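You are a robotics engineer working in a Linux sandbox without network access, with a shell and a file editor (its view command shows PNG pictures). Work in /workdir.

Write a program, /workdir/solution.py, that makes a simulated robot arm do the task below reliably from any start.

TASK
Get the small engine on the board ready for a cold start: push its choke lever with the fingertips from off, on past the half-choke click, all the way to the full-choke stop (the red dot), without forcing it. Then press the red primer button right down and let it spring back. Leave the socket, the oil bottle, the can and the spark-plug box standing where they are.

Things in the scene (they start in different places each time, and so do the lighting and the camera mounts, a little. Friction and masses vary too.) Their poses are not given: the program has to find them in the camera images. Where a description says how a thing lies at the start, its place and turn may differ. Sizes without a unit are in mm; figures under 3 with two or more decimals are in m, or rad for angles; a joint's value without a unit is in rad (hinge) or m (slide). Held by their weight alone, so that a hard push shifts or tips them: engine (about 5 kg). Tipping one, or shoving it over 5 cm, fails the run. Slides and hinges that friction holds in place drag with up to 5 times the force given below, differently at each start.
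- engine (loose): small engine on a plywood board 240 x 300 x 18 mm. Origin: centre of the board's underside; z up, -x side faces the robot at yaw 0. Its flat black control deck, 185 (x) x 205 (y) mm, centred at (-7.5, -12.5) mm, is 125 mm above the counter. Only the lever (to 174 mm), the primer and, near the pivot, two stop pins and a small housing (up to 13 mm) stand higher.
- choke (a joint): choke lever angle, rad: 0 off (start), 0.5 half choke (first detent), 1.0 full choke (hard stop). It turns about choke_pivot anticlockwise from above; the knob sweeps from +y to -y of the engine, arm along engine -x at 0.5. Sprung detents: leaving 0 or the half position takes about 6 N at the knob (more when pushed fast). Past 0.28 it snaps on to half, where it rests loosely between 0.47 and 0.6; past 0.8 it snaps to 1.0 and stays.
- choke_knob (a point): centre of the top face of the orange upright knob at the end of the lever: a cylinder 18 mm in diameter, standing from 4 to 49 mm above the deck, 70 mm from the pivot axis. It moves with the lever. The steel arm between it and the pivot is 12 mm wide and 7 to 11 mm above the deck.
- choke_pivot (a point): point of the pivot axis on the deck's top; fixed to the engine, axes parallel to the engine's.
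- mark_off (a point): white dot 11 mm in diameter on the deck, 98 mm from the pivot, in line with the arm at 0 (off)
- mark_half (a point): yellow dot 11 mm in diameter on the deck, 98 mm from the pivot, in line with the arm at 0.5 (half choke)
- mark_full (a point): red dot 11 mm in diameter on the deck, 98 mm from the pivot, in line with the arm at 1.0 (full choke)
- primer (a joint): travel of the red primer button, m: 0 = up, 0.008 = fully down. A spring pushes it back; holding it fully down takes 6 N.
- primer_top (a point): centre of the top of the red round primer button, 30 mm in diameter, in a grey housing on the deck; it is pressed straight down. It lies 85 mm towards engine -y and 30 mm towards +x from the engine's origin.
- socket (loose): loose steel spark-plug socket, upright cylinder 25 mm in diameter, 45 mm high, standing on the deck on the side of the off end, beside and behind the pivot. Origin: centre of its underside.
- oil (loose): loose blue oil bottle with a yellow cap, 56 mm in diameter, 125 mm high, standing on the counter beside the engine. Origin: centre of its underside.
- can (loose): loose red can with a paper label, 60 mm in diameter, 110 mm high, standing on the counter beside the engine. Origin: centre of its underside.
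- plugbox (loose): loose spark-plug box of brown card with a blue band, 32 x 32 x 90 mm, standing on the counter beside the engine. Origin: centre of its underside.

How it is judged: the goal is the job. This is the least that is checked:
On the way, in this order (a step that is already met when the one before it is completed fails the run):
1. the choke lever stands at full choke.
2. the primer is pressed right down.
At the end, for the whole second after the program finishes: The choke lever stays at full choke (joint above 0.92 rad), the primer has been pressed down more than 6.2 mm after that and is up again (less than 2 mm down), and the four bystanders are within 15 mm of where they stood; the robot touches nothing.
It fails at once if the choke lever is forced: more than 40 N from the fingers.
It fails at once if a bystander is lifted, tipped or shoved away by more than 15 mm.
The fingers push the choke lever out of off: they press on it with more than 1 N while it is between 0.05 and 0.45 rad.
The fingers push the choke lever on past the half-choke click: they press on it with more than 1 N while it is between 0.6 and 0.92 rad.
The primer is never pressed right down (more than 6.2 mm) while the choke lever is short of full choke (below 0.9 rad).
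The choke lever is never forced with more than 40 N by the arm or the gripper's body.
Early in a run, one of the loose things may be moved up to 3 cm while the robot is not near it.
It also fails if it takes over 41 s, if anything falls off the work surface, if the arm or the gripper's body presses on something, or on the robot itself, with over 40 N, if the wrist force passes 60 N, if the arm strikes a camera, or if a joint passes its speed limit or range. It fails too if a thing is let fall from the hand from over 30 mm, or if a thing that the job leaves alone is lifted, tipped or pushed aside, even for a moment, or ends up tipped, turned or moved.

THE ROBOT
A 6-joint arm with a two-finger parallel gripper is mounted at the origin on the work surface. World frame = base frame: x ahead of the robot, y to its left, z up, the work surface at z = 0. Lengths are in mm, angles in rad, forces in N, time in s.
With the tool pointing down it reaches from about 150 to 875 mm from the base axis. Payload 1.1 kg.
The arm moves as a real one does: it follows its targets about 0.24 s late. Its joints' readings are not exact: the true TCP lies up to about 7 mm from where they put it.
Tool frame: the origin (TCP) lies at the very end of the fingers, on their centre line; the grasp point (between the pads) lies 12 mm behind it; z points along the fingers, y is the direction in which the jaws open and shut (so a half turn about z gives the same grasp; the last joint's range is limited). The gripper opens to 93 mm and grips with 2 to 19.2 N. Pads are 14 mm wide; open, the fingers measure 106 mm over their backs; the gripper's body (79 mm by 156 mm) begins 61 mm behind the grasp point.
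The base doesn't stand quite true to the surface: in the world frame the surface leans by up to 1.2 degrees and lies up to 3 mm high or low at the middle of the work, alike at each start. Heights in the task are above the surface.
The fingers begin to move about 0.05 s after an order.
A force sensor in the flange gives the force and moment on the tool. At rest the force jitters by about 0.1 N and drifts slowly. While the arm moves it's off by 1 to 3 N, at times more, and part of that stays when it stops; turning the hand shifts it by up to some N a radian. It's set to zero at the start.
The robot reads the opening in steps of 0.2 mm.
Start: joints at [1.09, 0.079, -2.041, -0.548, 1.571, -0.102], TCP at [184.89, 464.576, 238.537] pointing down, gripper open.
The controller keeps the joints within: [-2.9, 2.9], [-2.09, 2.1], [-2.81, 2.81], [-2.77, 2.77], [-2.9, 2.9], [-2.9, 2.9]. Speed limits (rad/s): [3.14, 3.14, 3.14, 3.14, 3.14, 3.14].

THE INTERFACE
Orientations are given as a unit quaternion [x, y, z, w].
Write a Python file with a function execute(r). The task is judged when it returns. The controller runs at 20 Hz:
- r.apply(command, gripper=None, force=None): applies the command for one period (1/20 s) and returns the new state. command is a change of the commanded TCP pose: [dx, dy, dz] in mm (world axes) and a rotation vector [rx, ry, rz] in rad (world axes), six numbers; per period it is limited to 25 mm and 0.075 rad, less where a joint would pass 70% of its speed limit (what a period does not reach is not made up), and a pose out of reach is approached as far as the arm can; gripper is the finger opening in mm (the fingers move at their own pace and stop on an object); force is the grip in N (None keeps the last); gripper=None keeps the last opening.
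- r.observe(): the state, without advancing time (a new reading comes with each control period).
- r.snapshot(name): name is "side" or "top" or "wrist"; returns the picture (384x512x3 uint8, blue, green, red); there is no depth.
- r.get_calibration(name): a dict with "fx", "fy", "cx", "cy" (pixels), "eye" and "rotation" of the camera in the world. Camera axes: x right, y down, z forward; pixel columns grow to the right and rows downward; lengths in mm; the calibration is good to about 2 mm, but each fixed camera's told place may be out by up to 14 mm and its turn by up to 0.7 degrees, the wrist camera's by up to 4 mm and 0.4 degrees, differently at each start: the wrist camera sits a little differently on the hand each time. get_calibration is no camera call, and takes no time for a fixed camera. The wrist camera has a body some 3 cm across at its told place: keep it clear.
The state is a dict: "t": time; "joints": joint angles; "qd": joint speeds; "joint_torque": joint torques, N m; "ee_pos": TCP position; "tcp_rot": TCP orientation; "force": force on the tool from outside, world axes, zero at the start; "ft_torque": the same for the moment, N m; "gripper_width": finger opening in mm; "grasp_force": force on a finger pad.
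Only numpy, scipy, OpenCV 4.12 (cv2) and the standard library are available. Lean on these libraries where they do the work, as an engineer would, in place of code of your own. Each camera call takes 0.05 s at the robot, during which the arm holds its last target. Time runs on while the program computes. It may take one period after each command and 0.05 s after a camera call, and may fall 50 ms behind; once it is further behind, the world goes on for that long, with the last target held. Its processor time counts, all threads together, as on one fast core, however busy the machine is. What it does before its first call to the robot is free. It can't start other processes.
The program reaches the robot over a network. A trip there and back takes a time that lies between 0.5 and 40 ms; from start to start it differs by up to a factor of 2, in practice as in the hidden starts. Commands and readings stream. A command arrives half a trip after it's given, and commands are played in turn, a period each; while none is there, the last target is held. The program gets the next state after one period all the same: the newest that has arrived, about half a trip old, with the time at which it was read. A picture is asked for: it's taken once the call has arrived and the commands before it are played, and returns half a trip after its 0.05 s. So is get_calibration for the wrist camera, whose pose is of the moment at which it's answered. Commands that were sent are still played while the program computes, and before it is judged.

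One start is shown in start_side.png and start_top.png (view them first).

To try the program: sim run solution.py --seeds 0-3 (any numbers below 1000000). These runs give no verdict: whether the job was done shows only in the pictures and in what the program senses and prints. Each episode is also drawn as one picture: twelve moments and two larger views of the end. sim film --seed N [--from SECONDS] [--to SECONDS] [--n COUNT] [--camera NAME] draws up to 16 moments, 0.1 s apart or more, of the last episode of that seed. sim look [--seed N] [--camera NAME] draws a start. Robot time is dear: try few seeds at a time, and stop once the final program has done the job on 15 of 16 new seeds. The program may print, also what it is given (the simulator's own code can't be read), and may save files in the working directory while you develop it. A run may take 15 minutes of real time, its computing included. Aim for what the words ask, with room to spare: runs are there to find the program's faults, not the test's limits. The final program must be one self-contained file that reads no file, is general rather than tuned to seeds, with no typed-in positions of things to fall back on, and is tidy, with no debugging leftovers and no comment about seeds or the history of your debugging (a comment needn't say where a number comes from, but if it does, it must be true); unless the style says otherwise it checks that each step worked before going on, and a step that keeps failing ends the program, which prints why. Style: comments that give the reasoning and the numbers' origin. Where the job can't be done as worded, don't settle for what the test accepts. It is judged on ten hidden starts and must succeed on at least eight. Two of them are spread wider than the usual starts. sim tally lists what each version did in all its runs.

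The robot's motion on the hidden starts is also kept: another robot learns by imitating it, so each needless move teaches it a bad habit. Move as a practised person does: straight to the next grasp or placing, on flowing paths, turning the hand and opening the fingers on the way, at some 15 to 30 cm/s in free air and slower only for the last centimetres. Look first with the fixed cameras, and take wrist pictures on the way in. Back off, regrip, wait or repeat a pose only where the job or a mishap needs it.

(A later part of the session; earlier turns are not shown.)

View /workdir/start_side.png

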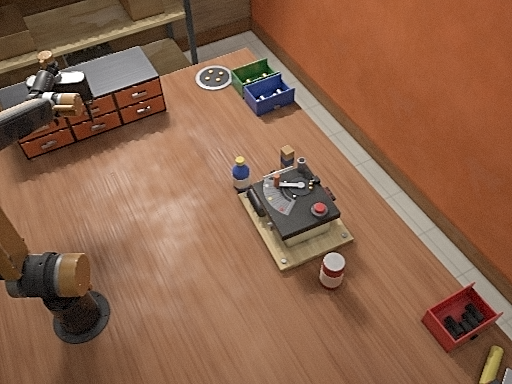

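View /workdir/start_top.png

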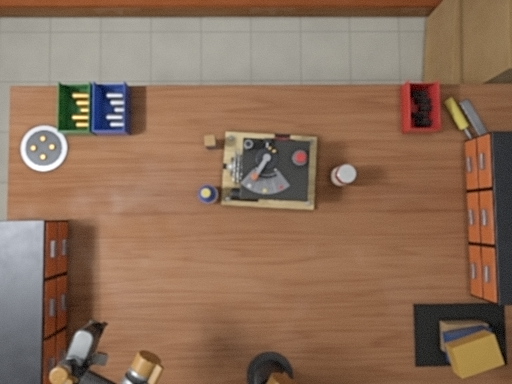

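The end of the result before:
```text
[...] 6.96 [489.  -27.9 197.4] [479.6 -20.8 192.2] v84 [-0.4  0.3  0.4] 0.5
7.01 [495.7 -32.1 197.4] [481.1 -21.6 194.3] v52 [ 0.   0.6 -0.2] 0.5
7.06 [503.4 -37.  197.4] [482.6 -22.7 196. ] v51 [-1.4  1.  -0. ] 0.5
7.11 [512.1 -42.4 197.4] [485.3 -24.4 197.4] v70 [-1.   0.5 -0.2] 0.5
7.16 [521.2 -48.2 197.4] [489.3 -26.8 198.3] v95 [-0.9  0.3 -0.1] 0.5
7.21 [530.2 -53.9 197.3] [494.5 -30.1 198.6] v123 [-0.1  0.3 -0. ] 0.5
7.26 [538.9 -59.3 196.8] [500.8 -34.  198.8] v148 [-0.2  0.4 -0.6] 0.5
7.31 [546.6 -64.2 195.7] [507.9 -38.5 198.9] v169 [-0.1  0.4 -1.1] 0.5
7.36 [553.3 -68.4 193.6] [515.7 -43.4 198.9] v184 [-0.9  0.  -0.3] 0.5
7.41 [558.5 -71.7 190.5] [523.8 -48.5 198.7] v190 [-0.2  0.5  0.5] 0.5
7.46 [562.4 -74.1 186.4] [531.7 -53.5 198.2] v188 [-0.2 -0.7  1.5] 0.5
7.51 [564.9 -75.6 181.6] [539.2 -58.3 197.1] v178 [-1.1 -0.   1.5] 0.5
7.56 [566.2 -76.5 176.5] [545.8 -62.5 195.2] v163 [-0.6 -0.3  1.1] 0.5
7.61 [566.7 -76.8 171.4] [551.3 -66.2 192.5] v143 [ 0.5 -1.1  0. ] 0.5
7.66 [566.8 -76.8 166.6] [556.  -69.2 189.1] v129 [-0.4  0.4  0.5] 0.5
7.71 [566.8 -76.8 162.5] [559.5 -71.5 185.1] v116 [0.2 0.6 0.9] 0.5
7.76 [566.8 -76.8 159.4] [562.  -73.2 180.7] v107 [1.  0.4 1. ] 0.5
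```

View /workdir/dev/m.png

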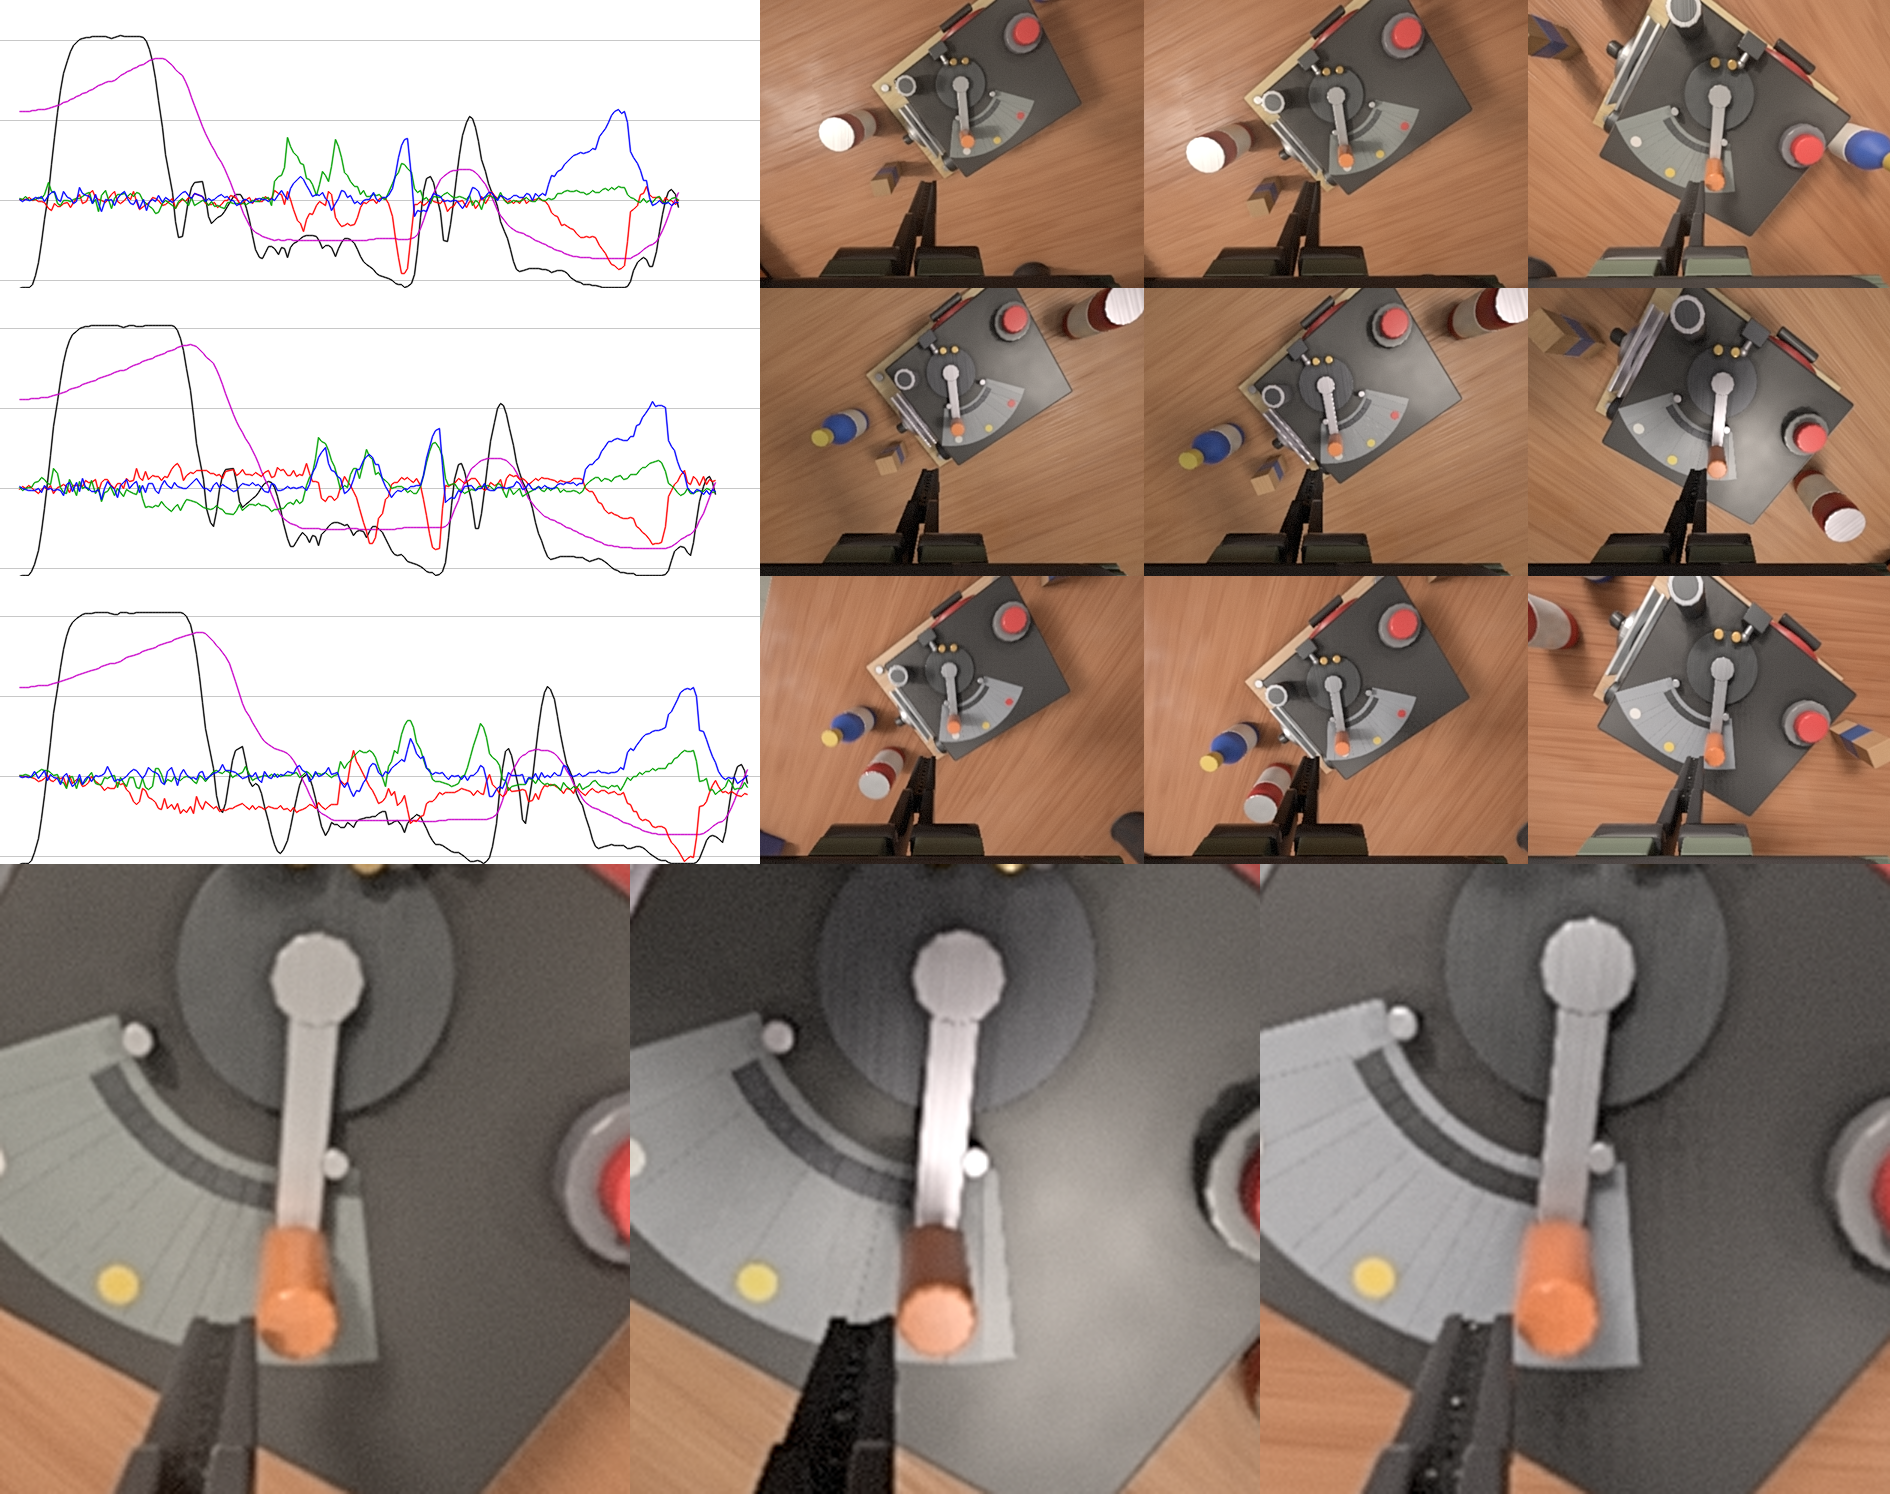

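```bash
cd /workdir; sed -n '1,60p;285,500p' solution.py; sim run solution.py --seeds 2000-2007 | grep -v drawn
```

```text
"""Set a small engine's choke to full, then press its primer once.

The top camera finds the engine roughly and wrist pictures taken on the way in find it
exactly. The shut fingers sweep the knob round its arc until they feel the stop, a wrist
picture confirms full choke, and the primer is pressed right down by feel.
Units: mm, rad, N, s.
"""
from collections import deque, namedtuple
from itertools import zip_longest

import cv2
import numpy as np
from scipy.optimize import least_squares
from scipy.spatial.transform import Rotation, Slerp

# The engine. The deck frame has the engine's axes and its origin at the choke pivot,
# on the deck's top. A "deck" is that frame's pose in the world: (x, y, z, yaw).
DECK_HEIGHT = 125.0
LEVER_RADIUS, KNOB_RADIUS, KNOB_TOP = 70.0, 9.0, 49.0
DOT_RADIUS, DOT_SIZE = 98.0, 11.0
PRIMER_SIZE, PRIMER_TRAVEL = 30.0, 8.0
# The task gives neither the pivot's place nor the primer's height. The primer was
# triangulated from wrist pictures and its top measured by touch; the red patch that a
# camera sees takes in the button's side, so its middle lies lower than the top.
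PRIMER_TOP = np.array([5.0, -100.0, 23.0])
PRIMER_SEEN = np.array([5.0, -100.0, 18.5])

# The hand.
PERIOD = 0.05
GRIP = 19.0  # nearly the full grip, so that the shut fingers act as one stiff tool
FINGER_BACK = 7.0  # TCP to a shut finger's back: (106 - 93) / 2, and a little for its taper
# The corner of a fingertip that the wrist camera sees, measured in its pictures:
# this far along tool x, and this far outside the pad's face.
TIP_EDGE, TIP_OUTSIDE_PAD = 5.0, 5.0

# Fingertip heights above the deck.
PUSH_HEIGHT = 27.0  # the middle of the knob, 14 above the stop pins
CLEAR_HEIGHT = 72.0  # over 20 above the knob and the socket, the highest things there
LOOK_HEIGHT = 150.0  # the wrist camera takes in the whole deck from here

RUN_UP = 0.14  # lever angle by which the finger comes down behind the knob: a 10 mm gap
# A stiff hinge can hold the lever short of its stop in spite of the detent's spring. So
# the finger sweeps to just short of 1.0, then feels for the stop over at most 12 mm more.
SWEEP_END, FEEL_END = 0.98, 1.15
FULL_CHOKE = 0.96  # 1.0 less the 3 mm at the knob that a wrist picture may be out
CRUISE_SPEED, TURN_SPEED = 280.0, 1.1  # in free air; the controller clips turns at 1.5 rad/s
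PUSH_SPEED = 50.0  # gentle, since the detents resist more when pushed fast
FEEL_SPEED = 10.0  # the 0.24 s lag then leaves the target only 2.4 ahead at the lever's stop
PRESS_SPEED = 20.0  # the 0.24 s lag then leaves the target 5 ahead, less than the travel

BUMP_FORCE = 6.0  # twice the sensor's usual error in motion
PUSH_LIMIT = 22.0  # a detent's 6 plus the sensor's drift stays well under; 40 is forcing
STOP_FORCE = 5.0  # the rise that tells the lever's stop; past the detent it moves with less
TOUCH_FORCE = 1.2  # the primer's spring was measured to start at about 2
BOTTOM_FORCE = 8.0  # the spring gives only 6, so the rest comes from the button's stop


class Failure(Exception):
    """A step did not work and the job cannot go on."""


    def halt(self):
        """Drop the strokes and the target's lead on the lagging arm, so that a force stops rising."""
        self.steps, self.goal = [], self.command.copy()
        self.head_for(np.r_[self.position, self.goal[3]], PERIOD)

    def tick(self):
        """Play one period. The fingers shut as the hand sets off, and stay shut."""
        step = self.steps.pop(0) if self.steps else np.zeros(4)
        self.command = self.command + step
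        self.state = self.r.apply([*step[:3], 0, 0, step[3]], gripper=0.0, force=GRIP)
        self.forces.append(self.state["force"])

    def play(self, leaving=0.0, limit=np.inf):
        """Play the strokes until `leaving` seconds of them remain; halt and return False
        if the force changes by more than `limit` on the way."""
        offset = self.force_offset()
        while len(self.steps) > round(leaving / PERIOD):
            self.tick()
            if np.linalg.norm(self.state["force"] - offset) > limit:
                self.halt()
                return False
        return True

    def force_offset(self):
        """The sensor's recent mean; moving and turning leave it several N from zero."""
        return np.mean(self.forces, axis=0) if self.forces else self.state["force"]

    def look(self):
        """Take a wrist picture on the move. It is exposed at the start of the call's 0.05 s,
        so the hand's pose is interpolated between the readings before and after."""
        before = self.r.observe()
        picture = self.r.snapshot("wrist")
        self.state = after = self.r.observe()
        share = 1 - PERIOD / max(after["t"] - before["t"], PERIOD)
        position = before["ee_pos"] + share * (after["ee_pos"] - before["ee_pos"])
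        tool = Slerp([0, 1], Rotation.from_quat([before["tcp_rot"], after["tcp_rot"]]))(share)
        return View(picture, self.lens, position + tool.apply(self.eye), tool * self.camera_rotation)


# --------------------------------------------------------------------------- the job
def push_direction(lever):
    """Deck-frame direction in which the knob moves towards full choke."""
    return np.array([np.sin(lever - 0.5), -np.cos(lever - 0.5), 0])


def pushing_pose(deck, lever, height=PUSH_HEIGHT):
    """Hand pose with the flat back of a finger square against the knob at this lever angle.

    Of the two such turns, this one has the wrist camera on the pivot's side, over the deck.
    """
    tcp = on_arc(lever, LEVER_RADIUS, height) - (KNOB_RADIUS + FINGER_BACK) * push_direction(lever)
    return np.r_[to_world(deck, tcp), deck[3] + lever - 0.5]


def find_engine(r):
    """The deck's pose to some 3 cm, from the top camera."""
    lens = r.get_calibration("top")
    # The search covers the arm's reach ahead of the base, and a quarter turn either way.
    middle = np.array([550.0, 0.0, DECK_HEIGHT, 0.0])
    for _ in range(3):
        view = View(r.snapshot("top"), lens, lens["eye"], Rotation.from_quat(lens["rotation"]))
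        deck = search_deck(view, landmarks(0.0), middle, 450, np.pi / 2, 3.0)
        if deck is not None:
            return deck
    raise Failure("the top camera does not show the engine")


def sight(hand, deck, lever, reach):
    """The deck's pose and the lever's angle from a wrist picture; `deck` and `lever` are
    what is expected. If the picture is unclear, look again from higher up."""
    for height in (None, LOOK_HEIGHT, LOOK_HEIGHT + 50):
        if height is not None:
            hand.head_for(pushing_pose(deck, 0.5, height), 1.0)
            hand.play()
            reach = 120
        view = hand.look()
        found = locate_deck(view, deck, lever, reach)
        angle = None if found is None else lever_angle(view, found)
        if angle is not None:
            return found, angle
        print("The wrist picture is unclear.")
    raise Failure("the wrist camera does not show the deck's marks and the knob")


def approach(hand, deck):
    """Swing over to the lever's off end, sharpening the deck's pose twice on the way down."""
    hand.head_for(pushing_pose(deck, -RUN_UP, LOOK_HEIGHT), 1.0)
    hand.play(leaving=0.45)
    hand.head_for_height(deck[2] + CLEAR_HEIGHT, 1.2)
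    hand.play(leaving=0.8)
    # The reach covers the top camera's error and a 30 mm shift of the engine since.
    deck, _ = sight(hand, deck, 0.0, 75)
    hand.head_for(pushing_pose(deck, -RUN_UP, CLEAR_HEIGHT), 0.7)
    hand.play(leaving=0.4)
    # This picture is the closer one, and the hand now hardly moves sideways.
    return sight(hand, deck, 0.0, 45)


def feel_for_stop(hand, deck):
    """Creep on along the arc until the lever's stop pushes back; return whether it did."""
    rest = FEEL_END - SWEEP_END
    hand.follow(lambda u: pushing_pose(deck, SWEEP_END + u * rest), rest * LEVER_RADIUS / FEEL_SPEED, PERIOD)
    forward = Rotation.from_euler("z", deck[3]).apply(push_direction(1.0))
    # The turn of the hand has shifted the sensor's zero, so only a rise from the lowest reading counts.
    lowest, felt = np.inf, False
    while hand.steps and not felt:
        hand.tick()
        resistance = -hand.state["force"] @ forward
        lowest = min(lowest, resistance)
        felt = resistance > lowest + STOP_FORCE
    hand.halt()
    return felt


def push_lever(hand, deck, lever):
    """Come down behind the knob and sweep it round to the stop, the hand turning with it."""
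    start = lever - RUN_UP
    hand.head_for(pushing_pose(deck, start, CLEAR_HEIGHT), 0.3)
    # The descent may overlap only a sideways move that is smaller than the gap behind the knob.
    lined_up = np.linalg.norm((hand.goal - hand.command)[:2]) < RUN_UP * LEVER_RADIUS
    hand.play(leaving=0.4 if lined_up else 0.0)
    hand.head_for_height(deck[2] + PUSH_HEIGHT, 0.8)
    hand.play(leaving=0.25)
    sweep, ramp = SWEEP_END - start, 0.35
    seconds = sweep * LEVER_RADIUS / PUSH_SPEED + ramp
    hand.follow(lambda u: pushing_pose(deck, start + u * sweep), seconds, ramp)
    # While the sweep gathers speed the lagging arm is still coming down, and should feel nothing.
    if not hand.play(leaving=seconds - ramp, limit=BUMP_FORCE):
        print("The fingers met something on the way down.")
    elif not hand.play(leaving=0.1, limit=PUSH_LIMIT):
        print("The lever resisted too much; easing off.")
    elif not feel_for_stop(hand, deck):
        print("The fingers did not feel the lever's stop.")


def primer_pose(hand, deck, above):
    """Hand pose over the primer; the button is round, so the hand keeps its turn."""
    return np.r_[to_world(deck, PRIMER_TOP + [0, 0, above]), hand.goal[3]]


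def set_choke(hand, deck, lever):
    """Push the lever to full choke and see that it is there; return the deck's latest pose."""
    for _ in range(3):
        push_lever(hand, deck, lever)
        # Lift over the knob and set off for the primer, checking the lever on the way.
        hand.head_for_height(deck[2] + CLEAR_HEIGHT, 0.6)
        hand.play(leaving=0.25)
        hand.head_over(primer_pose(hand, deck, 0), 1.0)
        hand.play(leaving=0.75)
        deck, lever = sight(hand, deck, 1.0, 30)
        print(f"The lever is seen at {lever:.2f} rad.")
        if lever >= FULL_CHOKE:
            return deck
    raise Failure("the lever does not reach full choke")


def press_to_stop(hand, offset, lowest):
    """Feel downward until something stops the fingers; return the height at which they
    first touched and their travel from there (0 if they met no stop above `lowest`)."""
    touch = hand.position[2]
    while hand.command[2] > lowest:
        # At its lagging distance the target would crush the button into its stop. So it
        # runs only to 1 mm past where the stop must be, and from there creeps at 3 mm/s.
        room = hand.command[2] - (touch - PRIMER_TRAVEL - 1.0)
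        hand.head_for_height(hand.goal[2] - np.clip(room, 3.0 * PERIOD, PRESS_SPEED * PERIOD), PERIOD)
        hand.tick()
        force = hand.state["force"][2] - offset
        if force < TOUCH_FORCE:
            touch = hand.position[2]
        elif force > BOTTOM_FORCE:
            return touch, touch - hand.position[2]
    return touch, 0.0


def release(hand, offset, touch):
    """Lift clear of the button; return whether its spring kept it against the fingers on the way up."""
    followed_to = -np.inf
    # Gently through the button's travel, or the fingers outrun its damped spring; then away.
    for height, seconds, leaving in ((touch + 2.0, 0.6, 0.15), (touch + 45.0, 0.7, 0.0)):
        hand.head_for_height(height, seconds)
        while len(hand.steps) > round(leaving / PERIOD):
            hand.tick()
            if hand.state["force"][2] - offset > TOUCH_FORCE:
                followed_to = hand.position[2]
    # Near the top the spring's force fades into the sensor's noise, so half way must do.
    return followed_to > touch - PRIMER_TRAVEL / 2


def prime(hand, deck):
    """Press the primer right down and let it spring back."""
    for attempt in range(3):
        if attempt:
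            hand.head_for(pushing_pose(deck, 1.0, LOOK_HEIGHT), 1.0)
            hand.play()
            deck, _ = sight(hand, deck, 1.0, 45)
        hand.head_over(primer_pose(hand, deck, 0), 0.5)
        hand.play(leaving=0.5)
        hand.head_for(primer_pose(hand, deck, 7.0), 0.8)
        hand.play(leaving=0.15)
        offset = hand.force_offset()[2]
        # The search ends 10 mm below where the stop should be, beyond any error in height.
        touch, travel = press_to_stop(hand, offset, primer_pose(hand, deck, -PRIMER_TRAVEL - 10.0)[2])
        sprang_back = release(hand, offset, touch)
        print(f"The primer went down {travel:.1f} mm and {'sprang' if sprang_back else 'did not spring'} back.")
        if travel > PRIMER_TRAVEL - 1.5 and sprang_back:
            return
    raise Failure("the primer does not go right down and come back")


def execute(r):
    try:
        deck = find_engine(r)
        hand = Hand(r)
        deck, lever = approach(hand, deck)
        deck = set_choke(hand, deck, lever)
seed 2000: ran (12.09 s, 0.08 s of it while the program computed)
  peaks (forces smoothed over 0.04 s; joint_speed as a share of its limit): {'wrist_N': 13.12, 'joint_speed': 0.26}
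  printed:
    The lever is seen at 1.00 rad.
    The primer went down 8.9 mm and sprang back.
    Done: full choke, primed once.
seed 2001: ran (11.74 s, 0.08 s of it while the program computed)
  peaks (forces smoothed over 0.04 s; joint_speed as a share of its limit): {'wrist_N': 14.19, 'joint_speed': 0.26}
  printed:
    The lever is seen at 1.02 rad.
    The primer went down 7.4 mm and sprang back.
    Done: full choke, primed once.
seed 2002: ran (12.57 s, 0.08 s of it while the program computed)
  peaks (forces smoothed over 0.04 s; joint_speed as a share of its limit): {'wrist_N': 12.3, 'joint_speed': 0.25}
  printed:
    The lever is seen at 1.03 rad.
    The primer went down 8.9 mm and sprang back.
    Done: full choke, primed once.
seed 2003: ran (12.03 s, 0.08 s of it while the program computed)
  peaks (forces smoothed over 0.04 s; joint_speed as a share of its limit): {'wrist_N': 14.55, 'joint_speed': 0.26}
  printed:
    The lever is seen at 1.02 rad.
    The primer went down 8.6 mm and sprang back.
    Done: full choke, primed once.
seed 2004: ran (11.96 s, 0.07 s of it while the program computed)
  peaks (forces smoothed over 0.04 s; joint_speed as a share of its limit): {'wrist_N': 13.56, 'joint_speed': 0.26}
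  printed:
    The lever is seen at 1.03 rad.
    The primer went down 9.1 mm and sprang back.
    Done: full choke, primed once.
seed 2005: ran (12.4 s, 0.07 s of it while the program computed)
  peaks (forces smoothed over 0.04 s; joint_speed as a share of its limit): {'wrist_N': 14.0, 'joint_speed': 0.26}
  printed:
    The lever is seen at 1.02 rad.
    The primer went down 8.5 mm and sprang back.
    Done: full choke, primed once.
seed 2006: ran (12.58 s, 0.08 s of it while the program computed)
  peaks (forces smoothed over 0.04 s; joint_speed as a share of its limit): {'wrist_N': 13.49, 'joint_speed': 0.26}
  printed:
    The lever is seen at 1.00 rad.
    The primer went down 9.1 mm and sprang back.
    Done: full choke, primed once.
seed 2007: ran (11.82 s, 0.07 s of it while the program computed)
  peaks (forces smoothed over 0.04 s; joint_speed as a share of its limit): {'wrist_N': 14.54, 'joint_speed': 0.26}
  printed:
    The lever is seen at 1.03 rad.
    The primer went down 8.2 mm and sprang back.
    Done: full choke, primed once.
8 run
```

```bash
cd /workdir; sim run solution.py --seeds 2008-2015 | grep -v drawn; sim tally; python3 - <<'E'
import cv2,glob,numpy as np
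T=[cv2.imread(glob.glob(f'pics/film_*_{s}.png')[0]) for s in range(2000,2016)]
W=[cv2.resize(t[675:,:600],(480,360),interpolation=cv2.INTER_AREA) for t in T]
cv2.imwrite('dev/m.png',np.vstack([np.hstack(W[i*4:i*4+4]) for i in range(4)]))
W=[cv2.resize(np.hstack([t[50:200,90:240],t[500:650,990:1140]]),(480,240),interpolation=cv2.INTER_CUBIC) for t in T]
cv2.imwrite('dev/m2.png',np.vstack([np.hstack(W[i*4:i*4+4]) for i in range(4)]))
E
```

View /workdir/dev/m.png

View /workdir/dev/m2.png

```text
seed 2008: ran (12.06 s, 0.08 s of it while the program computed)
  peaks (forces smoothed over 0.04 s; joint_speed as a share of its limit): {'wrist_N': 13.57, 'joint_speed': 0.25}
  printed:
    The lever is seen at 1.02 rad.
    The primer went down 8.6 mm and sprang back.
    Done: full choke, primed once.
seed 2009: ran (11.97 s, 0.08 s of it while the program computed)
  peaks (forces smoothed over 0.04 s; joint_speed as a share of its limit): {'wrist_N': 13.31, 'joint_speed': 0.26}
  printed:
    The lever is seen at 1.02 rad.
    The primer went down 8.3 mm and sprang back.
    Done: full choke, primed once.
seed 2010: ran (11.87 s, 0.08 s of it while the program computed)
  peaks (forces smoothed over 0.04 s; joint_speed as a share of its limit): {'wrist_N': 13.2, 'joint_speed': 0.26}
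  printed:
    The lever is seen at 1.02 rad.
    The primer went down 8.7 mm and sprang back.
    Done: full choke, primed once.
seed 2011: ran (12.37 s, 0.08 s of it while the program computed)
  peaks (forces smoothed over 0.04 s; joint_speed as a share of its limit): {'wrist_N': 13.52, 'joint_speed': 0.26}
  printed:
    The lever is seen at 1.00 rad.
    The primer went down 9.1 mm and sprang back.
    Done: full choke, primed once.
seed 2012: ran (12.49 s, 0.07 s of it while the program computed)
  peaks (forces smoothed over 0.04 s; joint_speed as a share of its limit): {'wrist_N': 12.76, 'joint_speed': 0.26}
  printed:
    The lever is seen at 1.01 rad.
    The primer went down 8.8 mm and sprang back.
    Done: full choke, primed once.
seed 2013: ran (12.2 s, 0.07 s of it while the program computed)
  peaks (forces smoothed over 0.04 s; joint_speed as a share of its limit): {'wrist_N': 12.65, 'joint_speed': 0.26}
  printed:
    The lever is seen at 1.02 rad.
    The primer went down 8.1 mm and sprang back.
    Done: full choke, primed once.
seed 2014: ran (12.05 s, 0.07 s of it while the program computed)
  peaks (forces smoothed over 0.04 s; joint_speed as a share of its limit): {'wrist_N': 12.88, 'joint_speed': 0.26}
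  printed:
    The lever is seen at 1.01 rad.
    The primer went down 8.2 mm and sprang back.
    Done: full choke, primed once.
seed 2015: ran (12.39 s, 0.08 s of it while the program computed)
  peaks (forces smoothed over 0.04 s; joint_speed as a share of its limit): {'wrist_N': 14.13, 'joint_speed': 0.26}
  printed:
    The lever is seen at 1.01 rad.
    The primer went down 8.2 mm and sprang back.
    Done: full choke, primed once.
8 run
version 1, dev/p0.py: 1 runs, on seeds 0; peak wrist force 0 N, highest fall 0 mm, largest shift of a thing to be left alone 0 mm
version 2, dev/p1.py: 1 runs, on seeds 0; peak wrist force 1 N, highest fall 0 mm, largest shift of a thing to be left alone 0 mm
version 3, dev/wrap.py: 1 runs, on seeds 0; peak wrist force 24 N, highest fall 0 mm, largest shift of a thing to be left alone 0 mm
version 4, dev/wrap.py: 7 runs, on seeds 8,12,18,22,1001-1002; peak wrist force 14 N, highest fall 0 mm, largest shift of a thing to be left alone 0 mm
version 5, dev/fault.py: 1 runs, on seeds 7; peak wrist force 13 N, highest fall 0 mm, largest shift of a thing to be left alone 0 mm
version 6, solution.py: 8 runs, on seeds 1000-1007; peak wrist force 15 N, highest fall 0 mm, largest shift of a thing to be left alone 0 mm
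version 7, dev/wrap.py: 3 runs, on seeds 1001-1003; peak wrist force 14 N, highest fall 0 mm, largest shift of a thing to be left alone 0 mm
version 8, solution.py as it stands: 16 runs, on seeds 2000-2015; peak wrist force 15 N, highest fall 0 mm, largest shift of a thing to be left alone 0 mm
```

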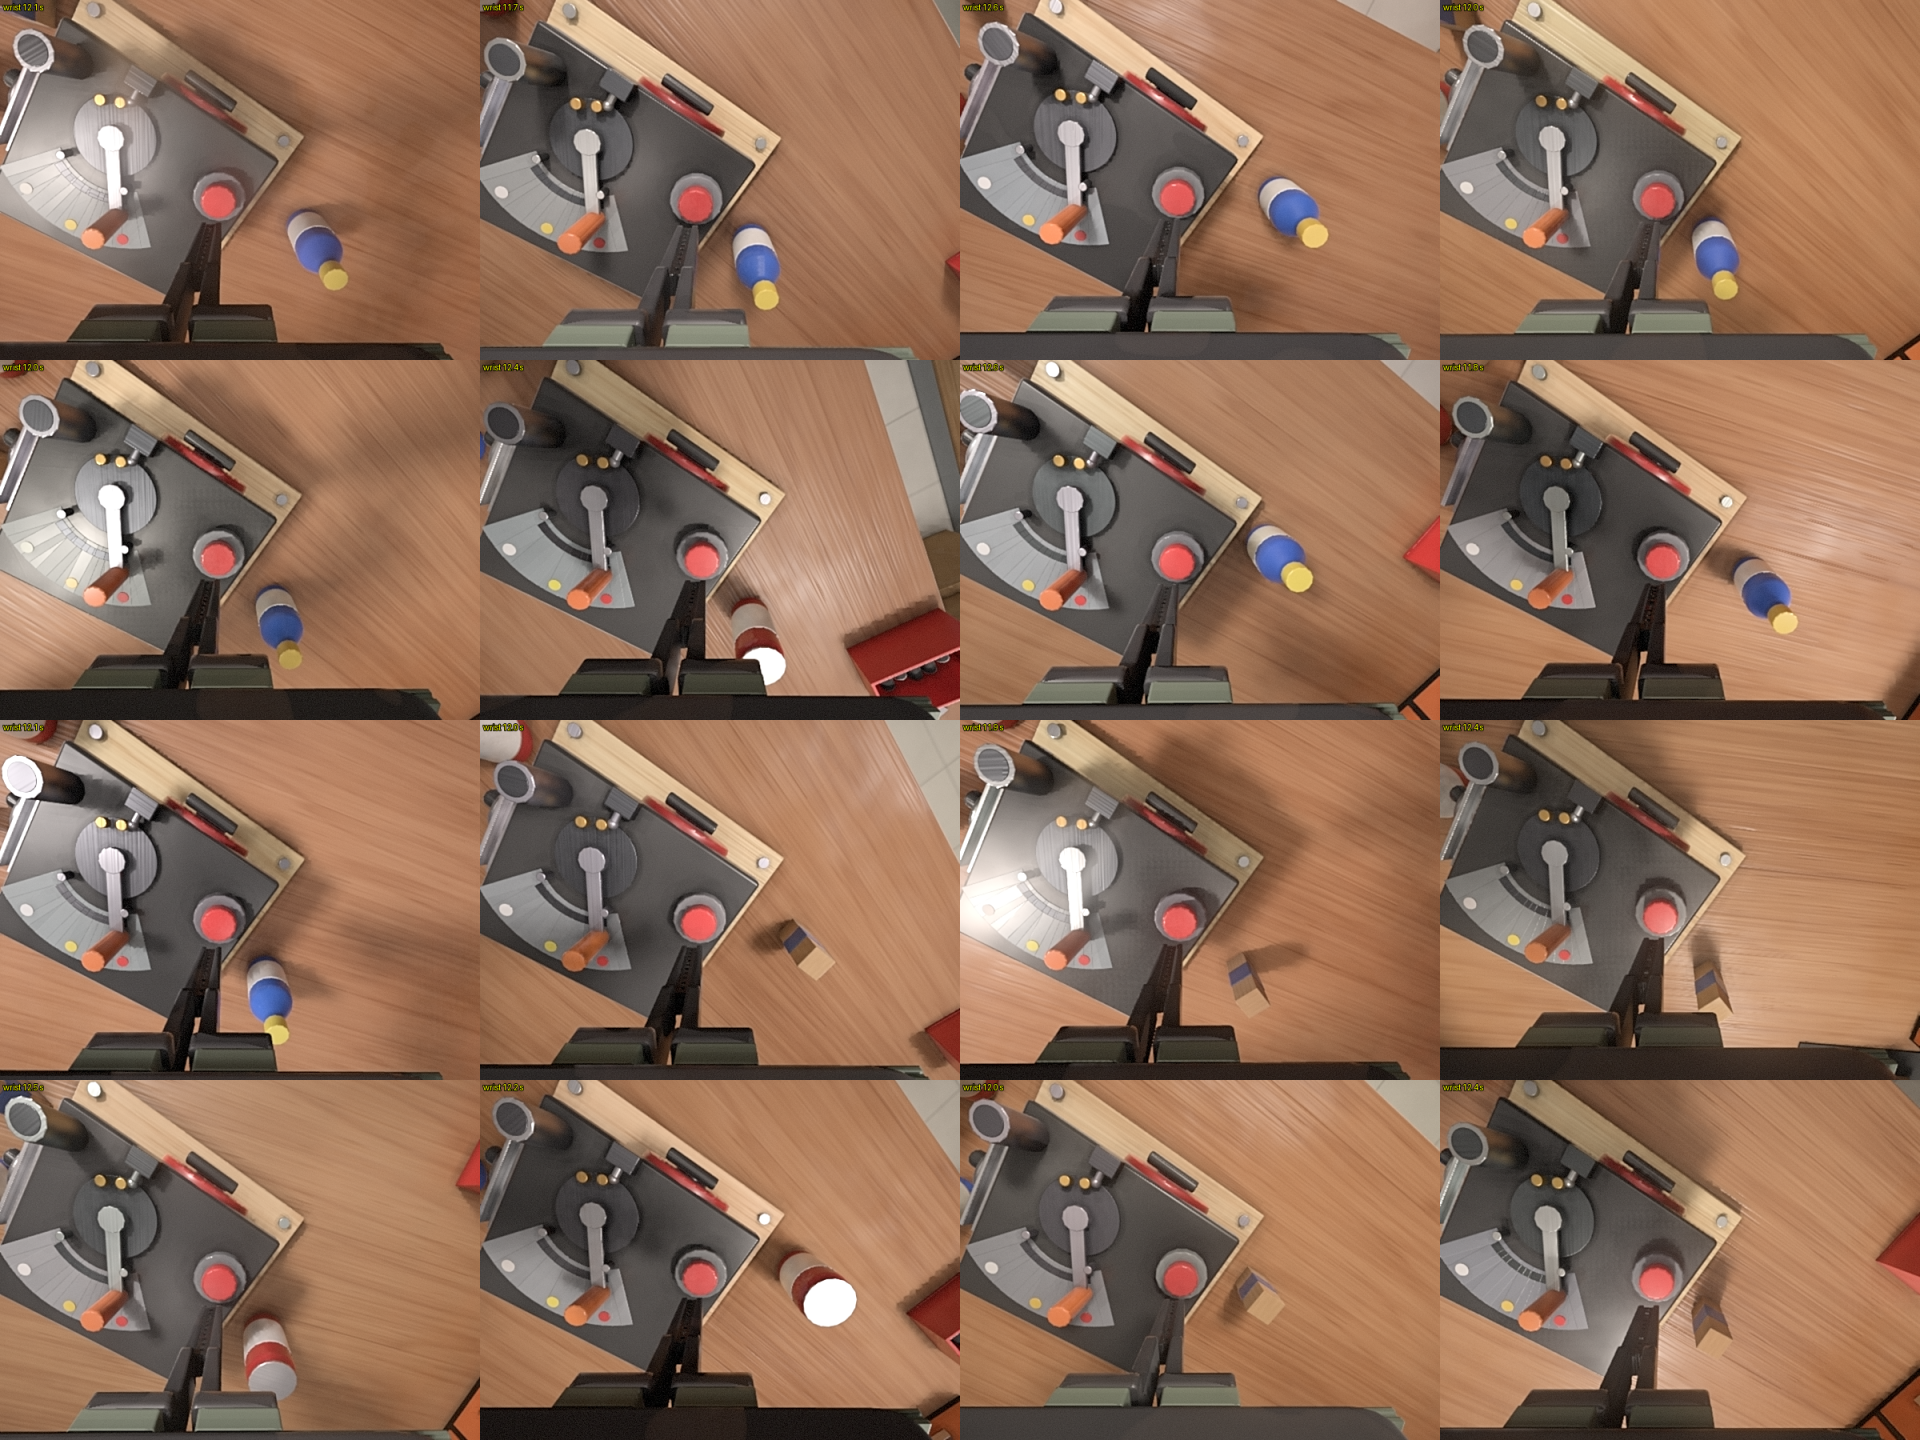

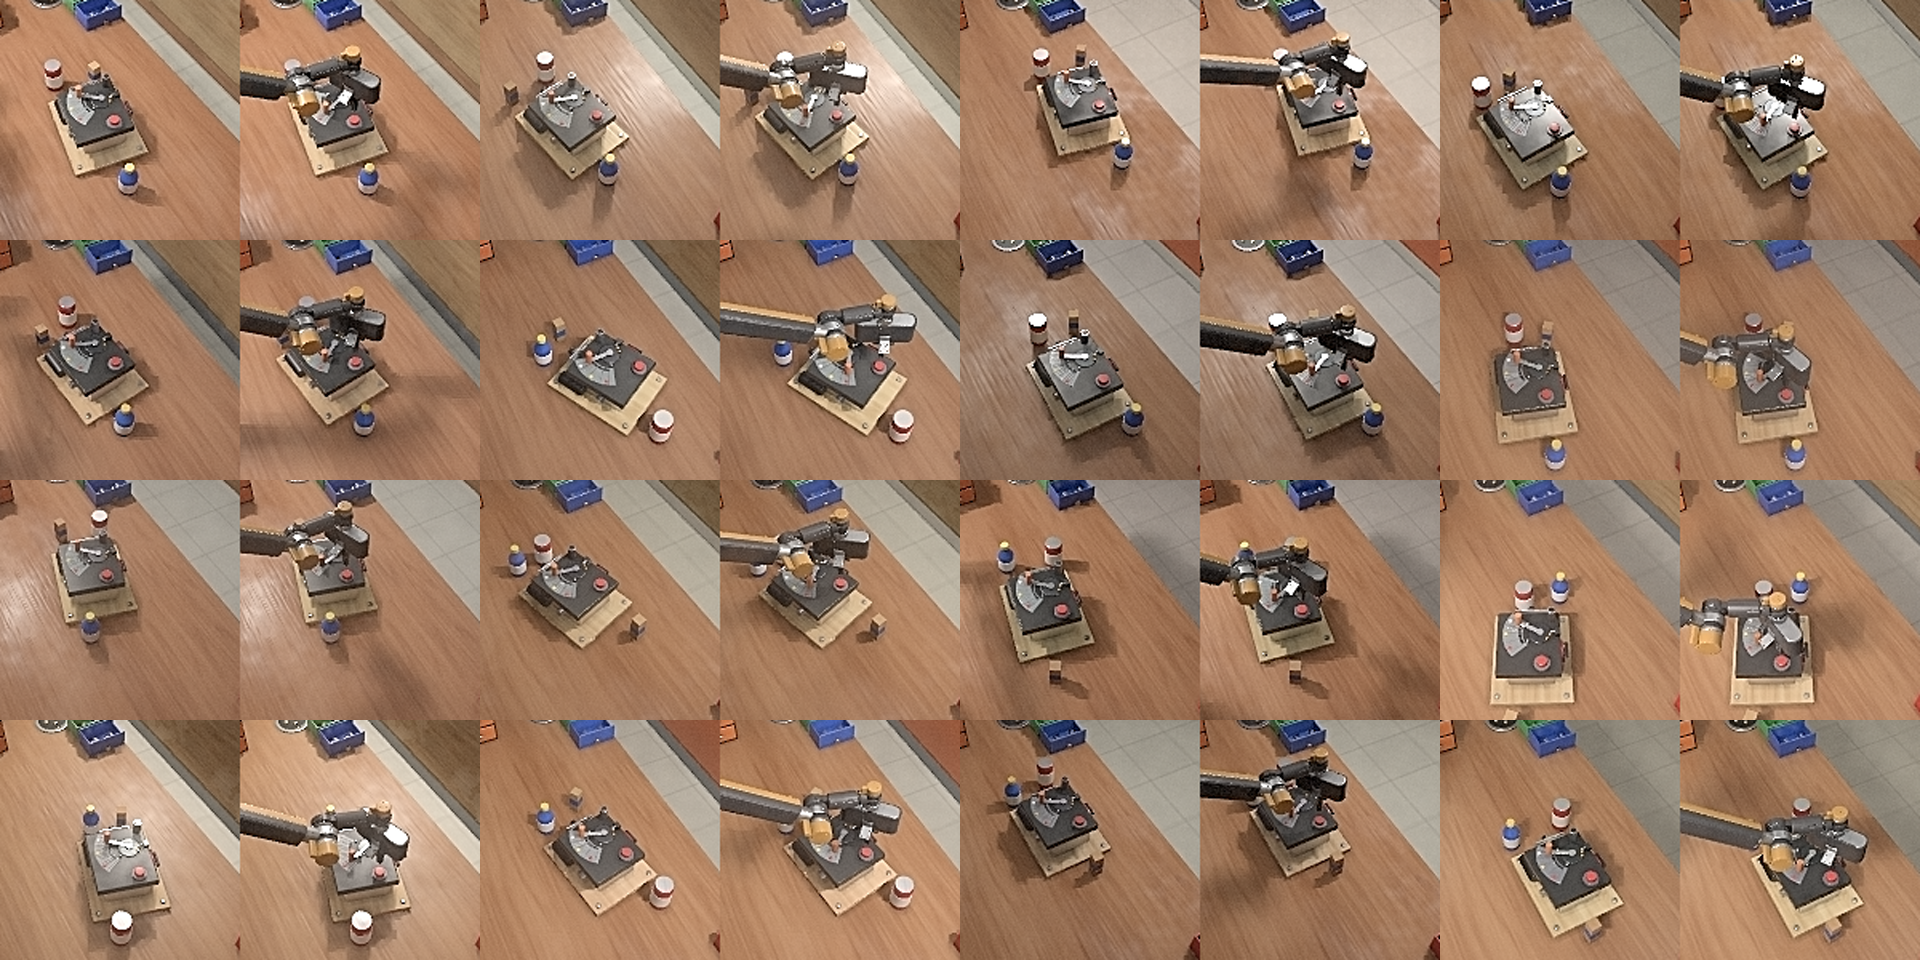

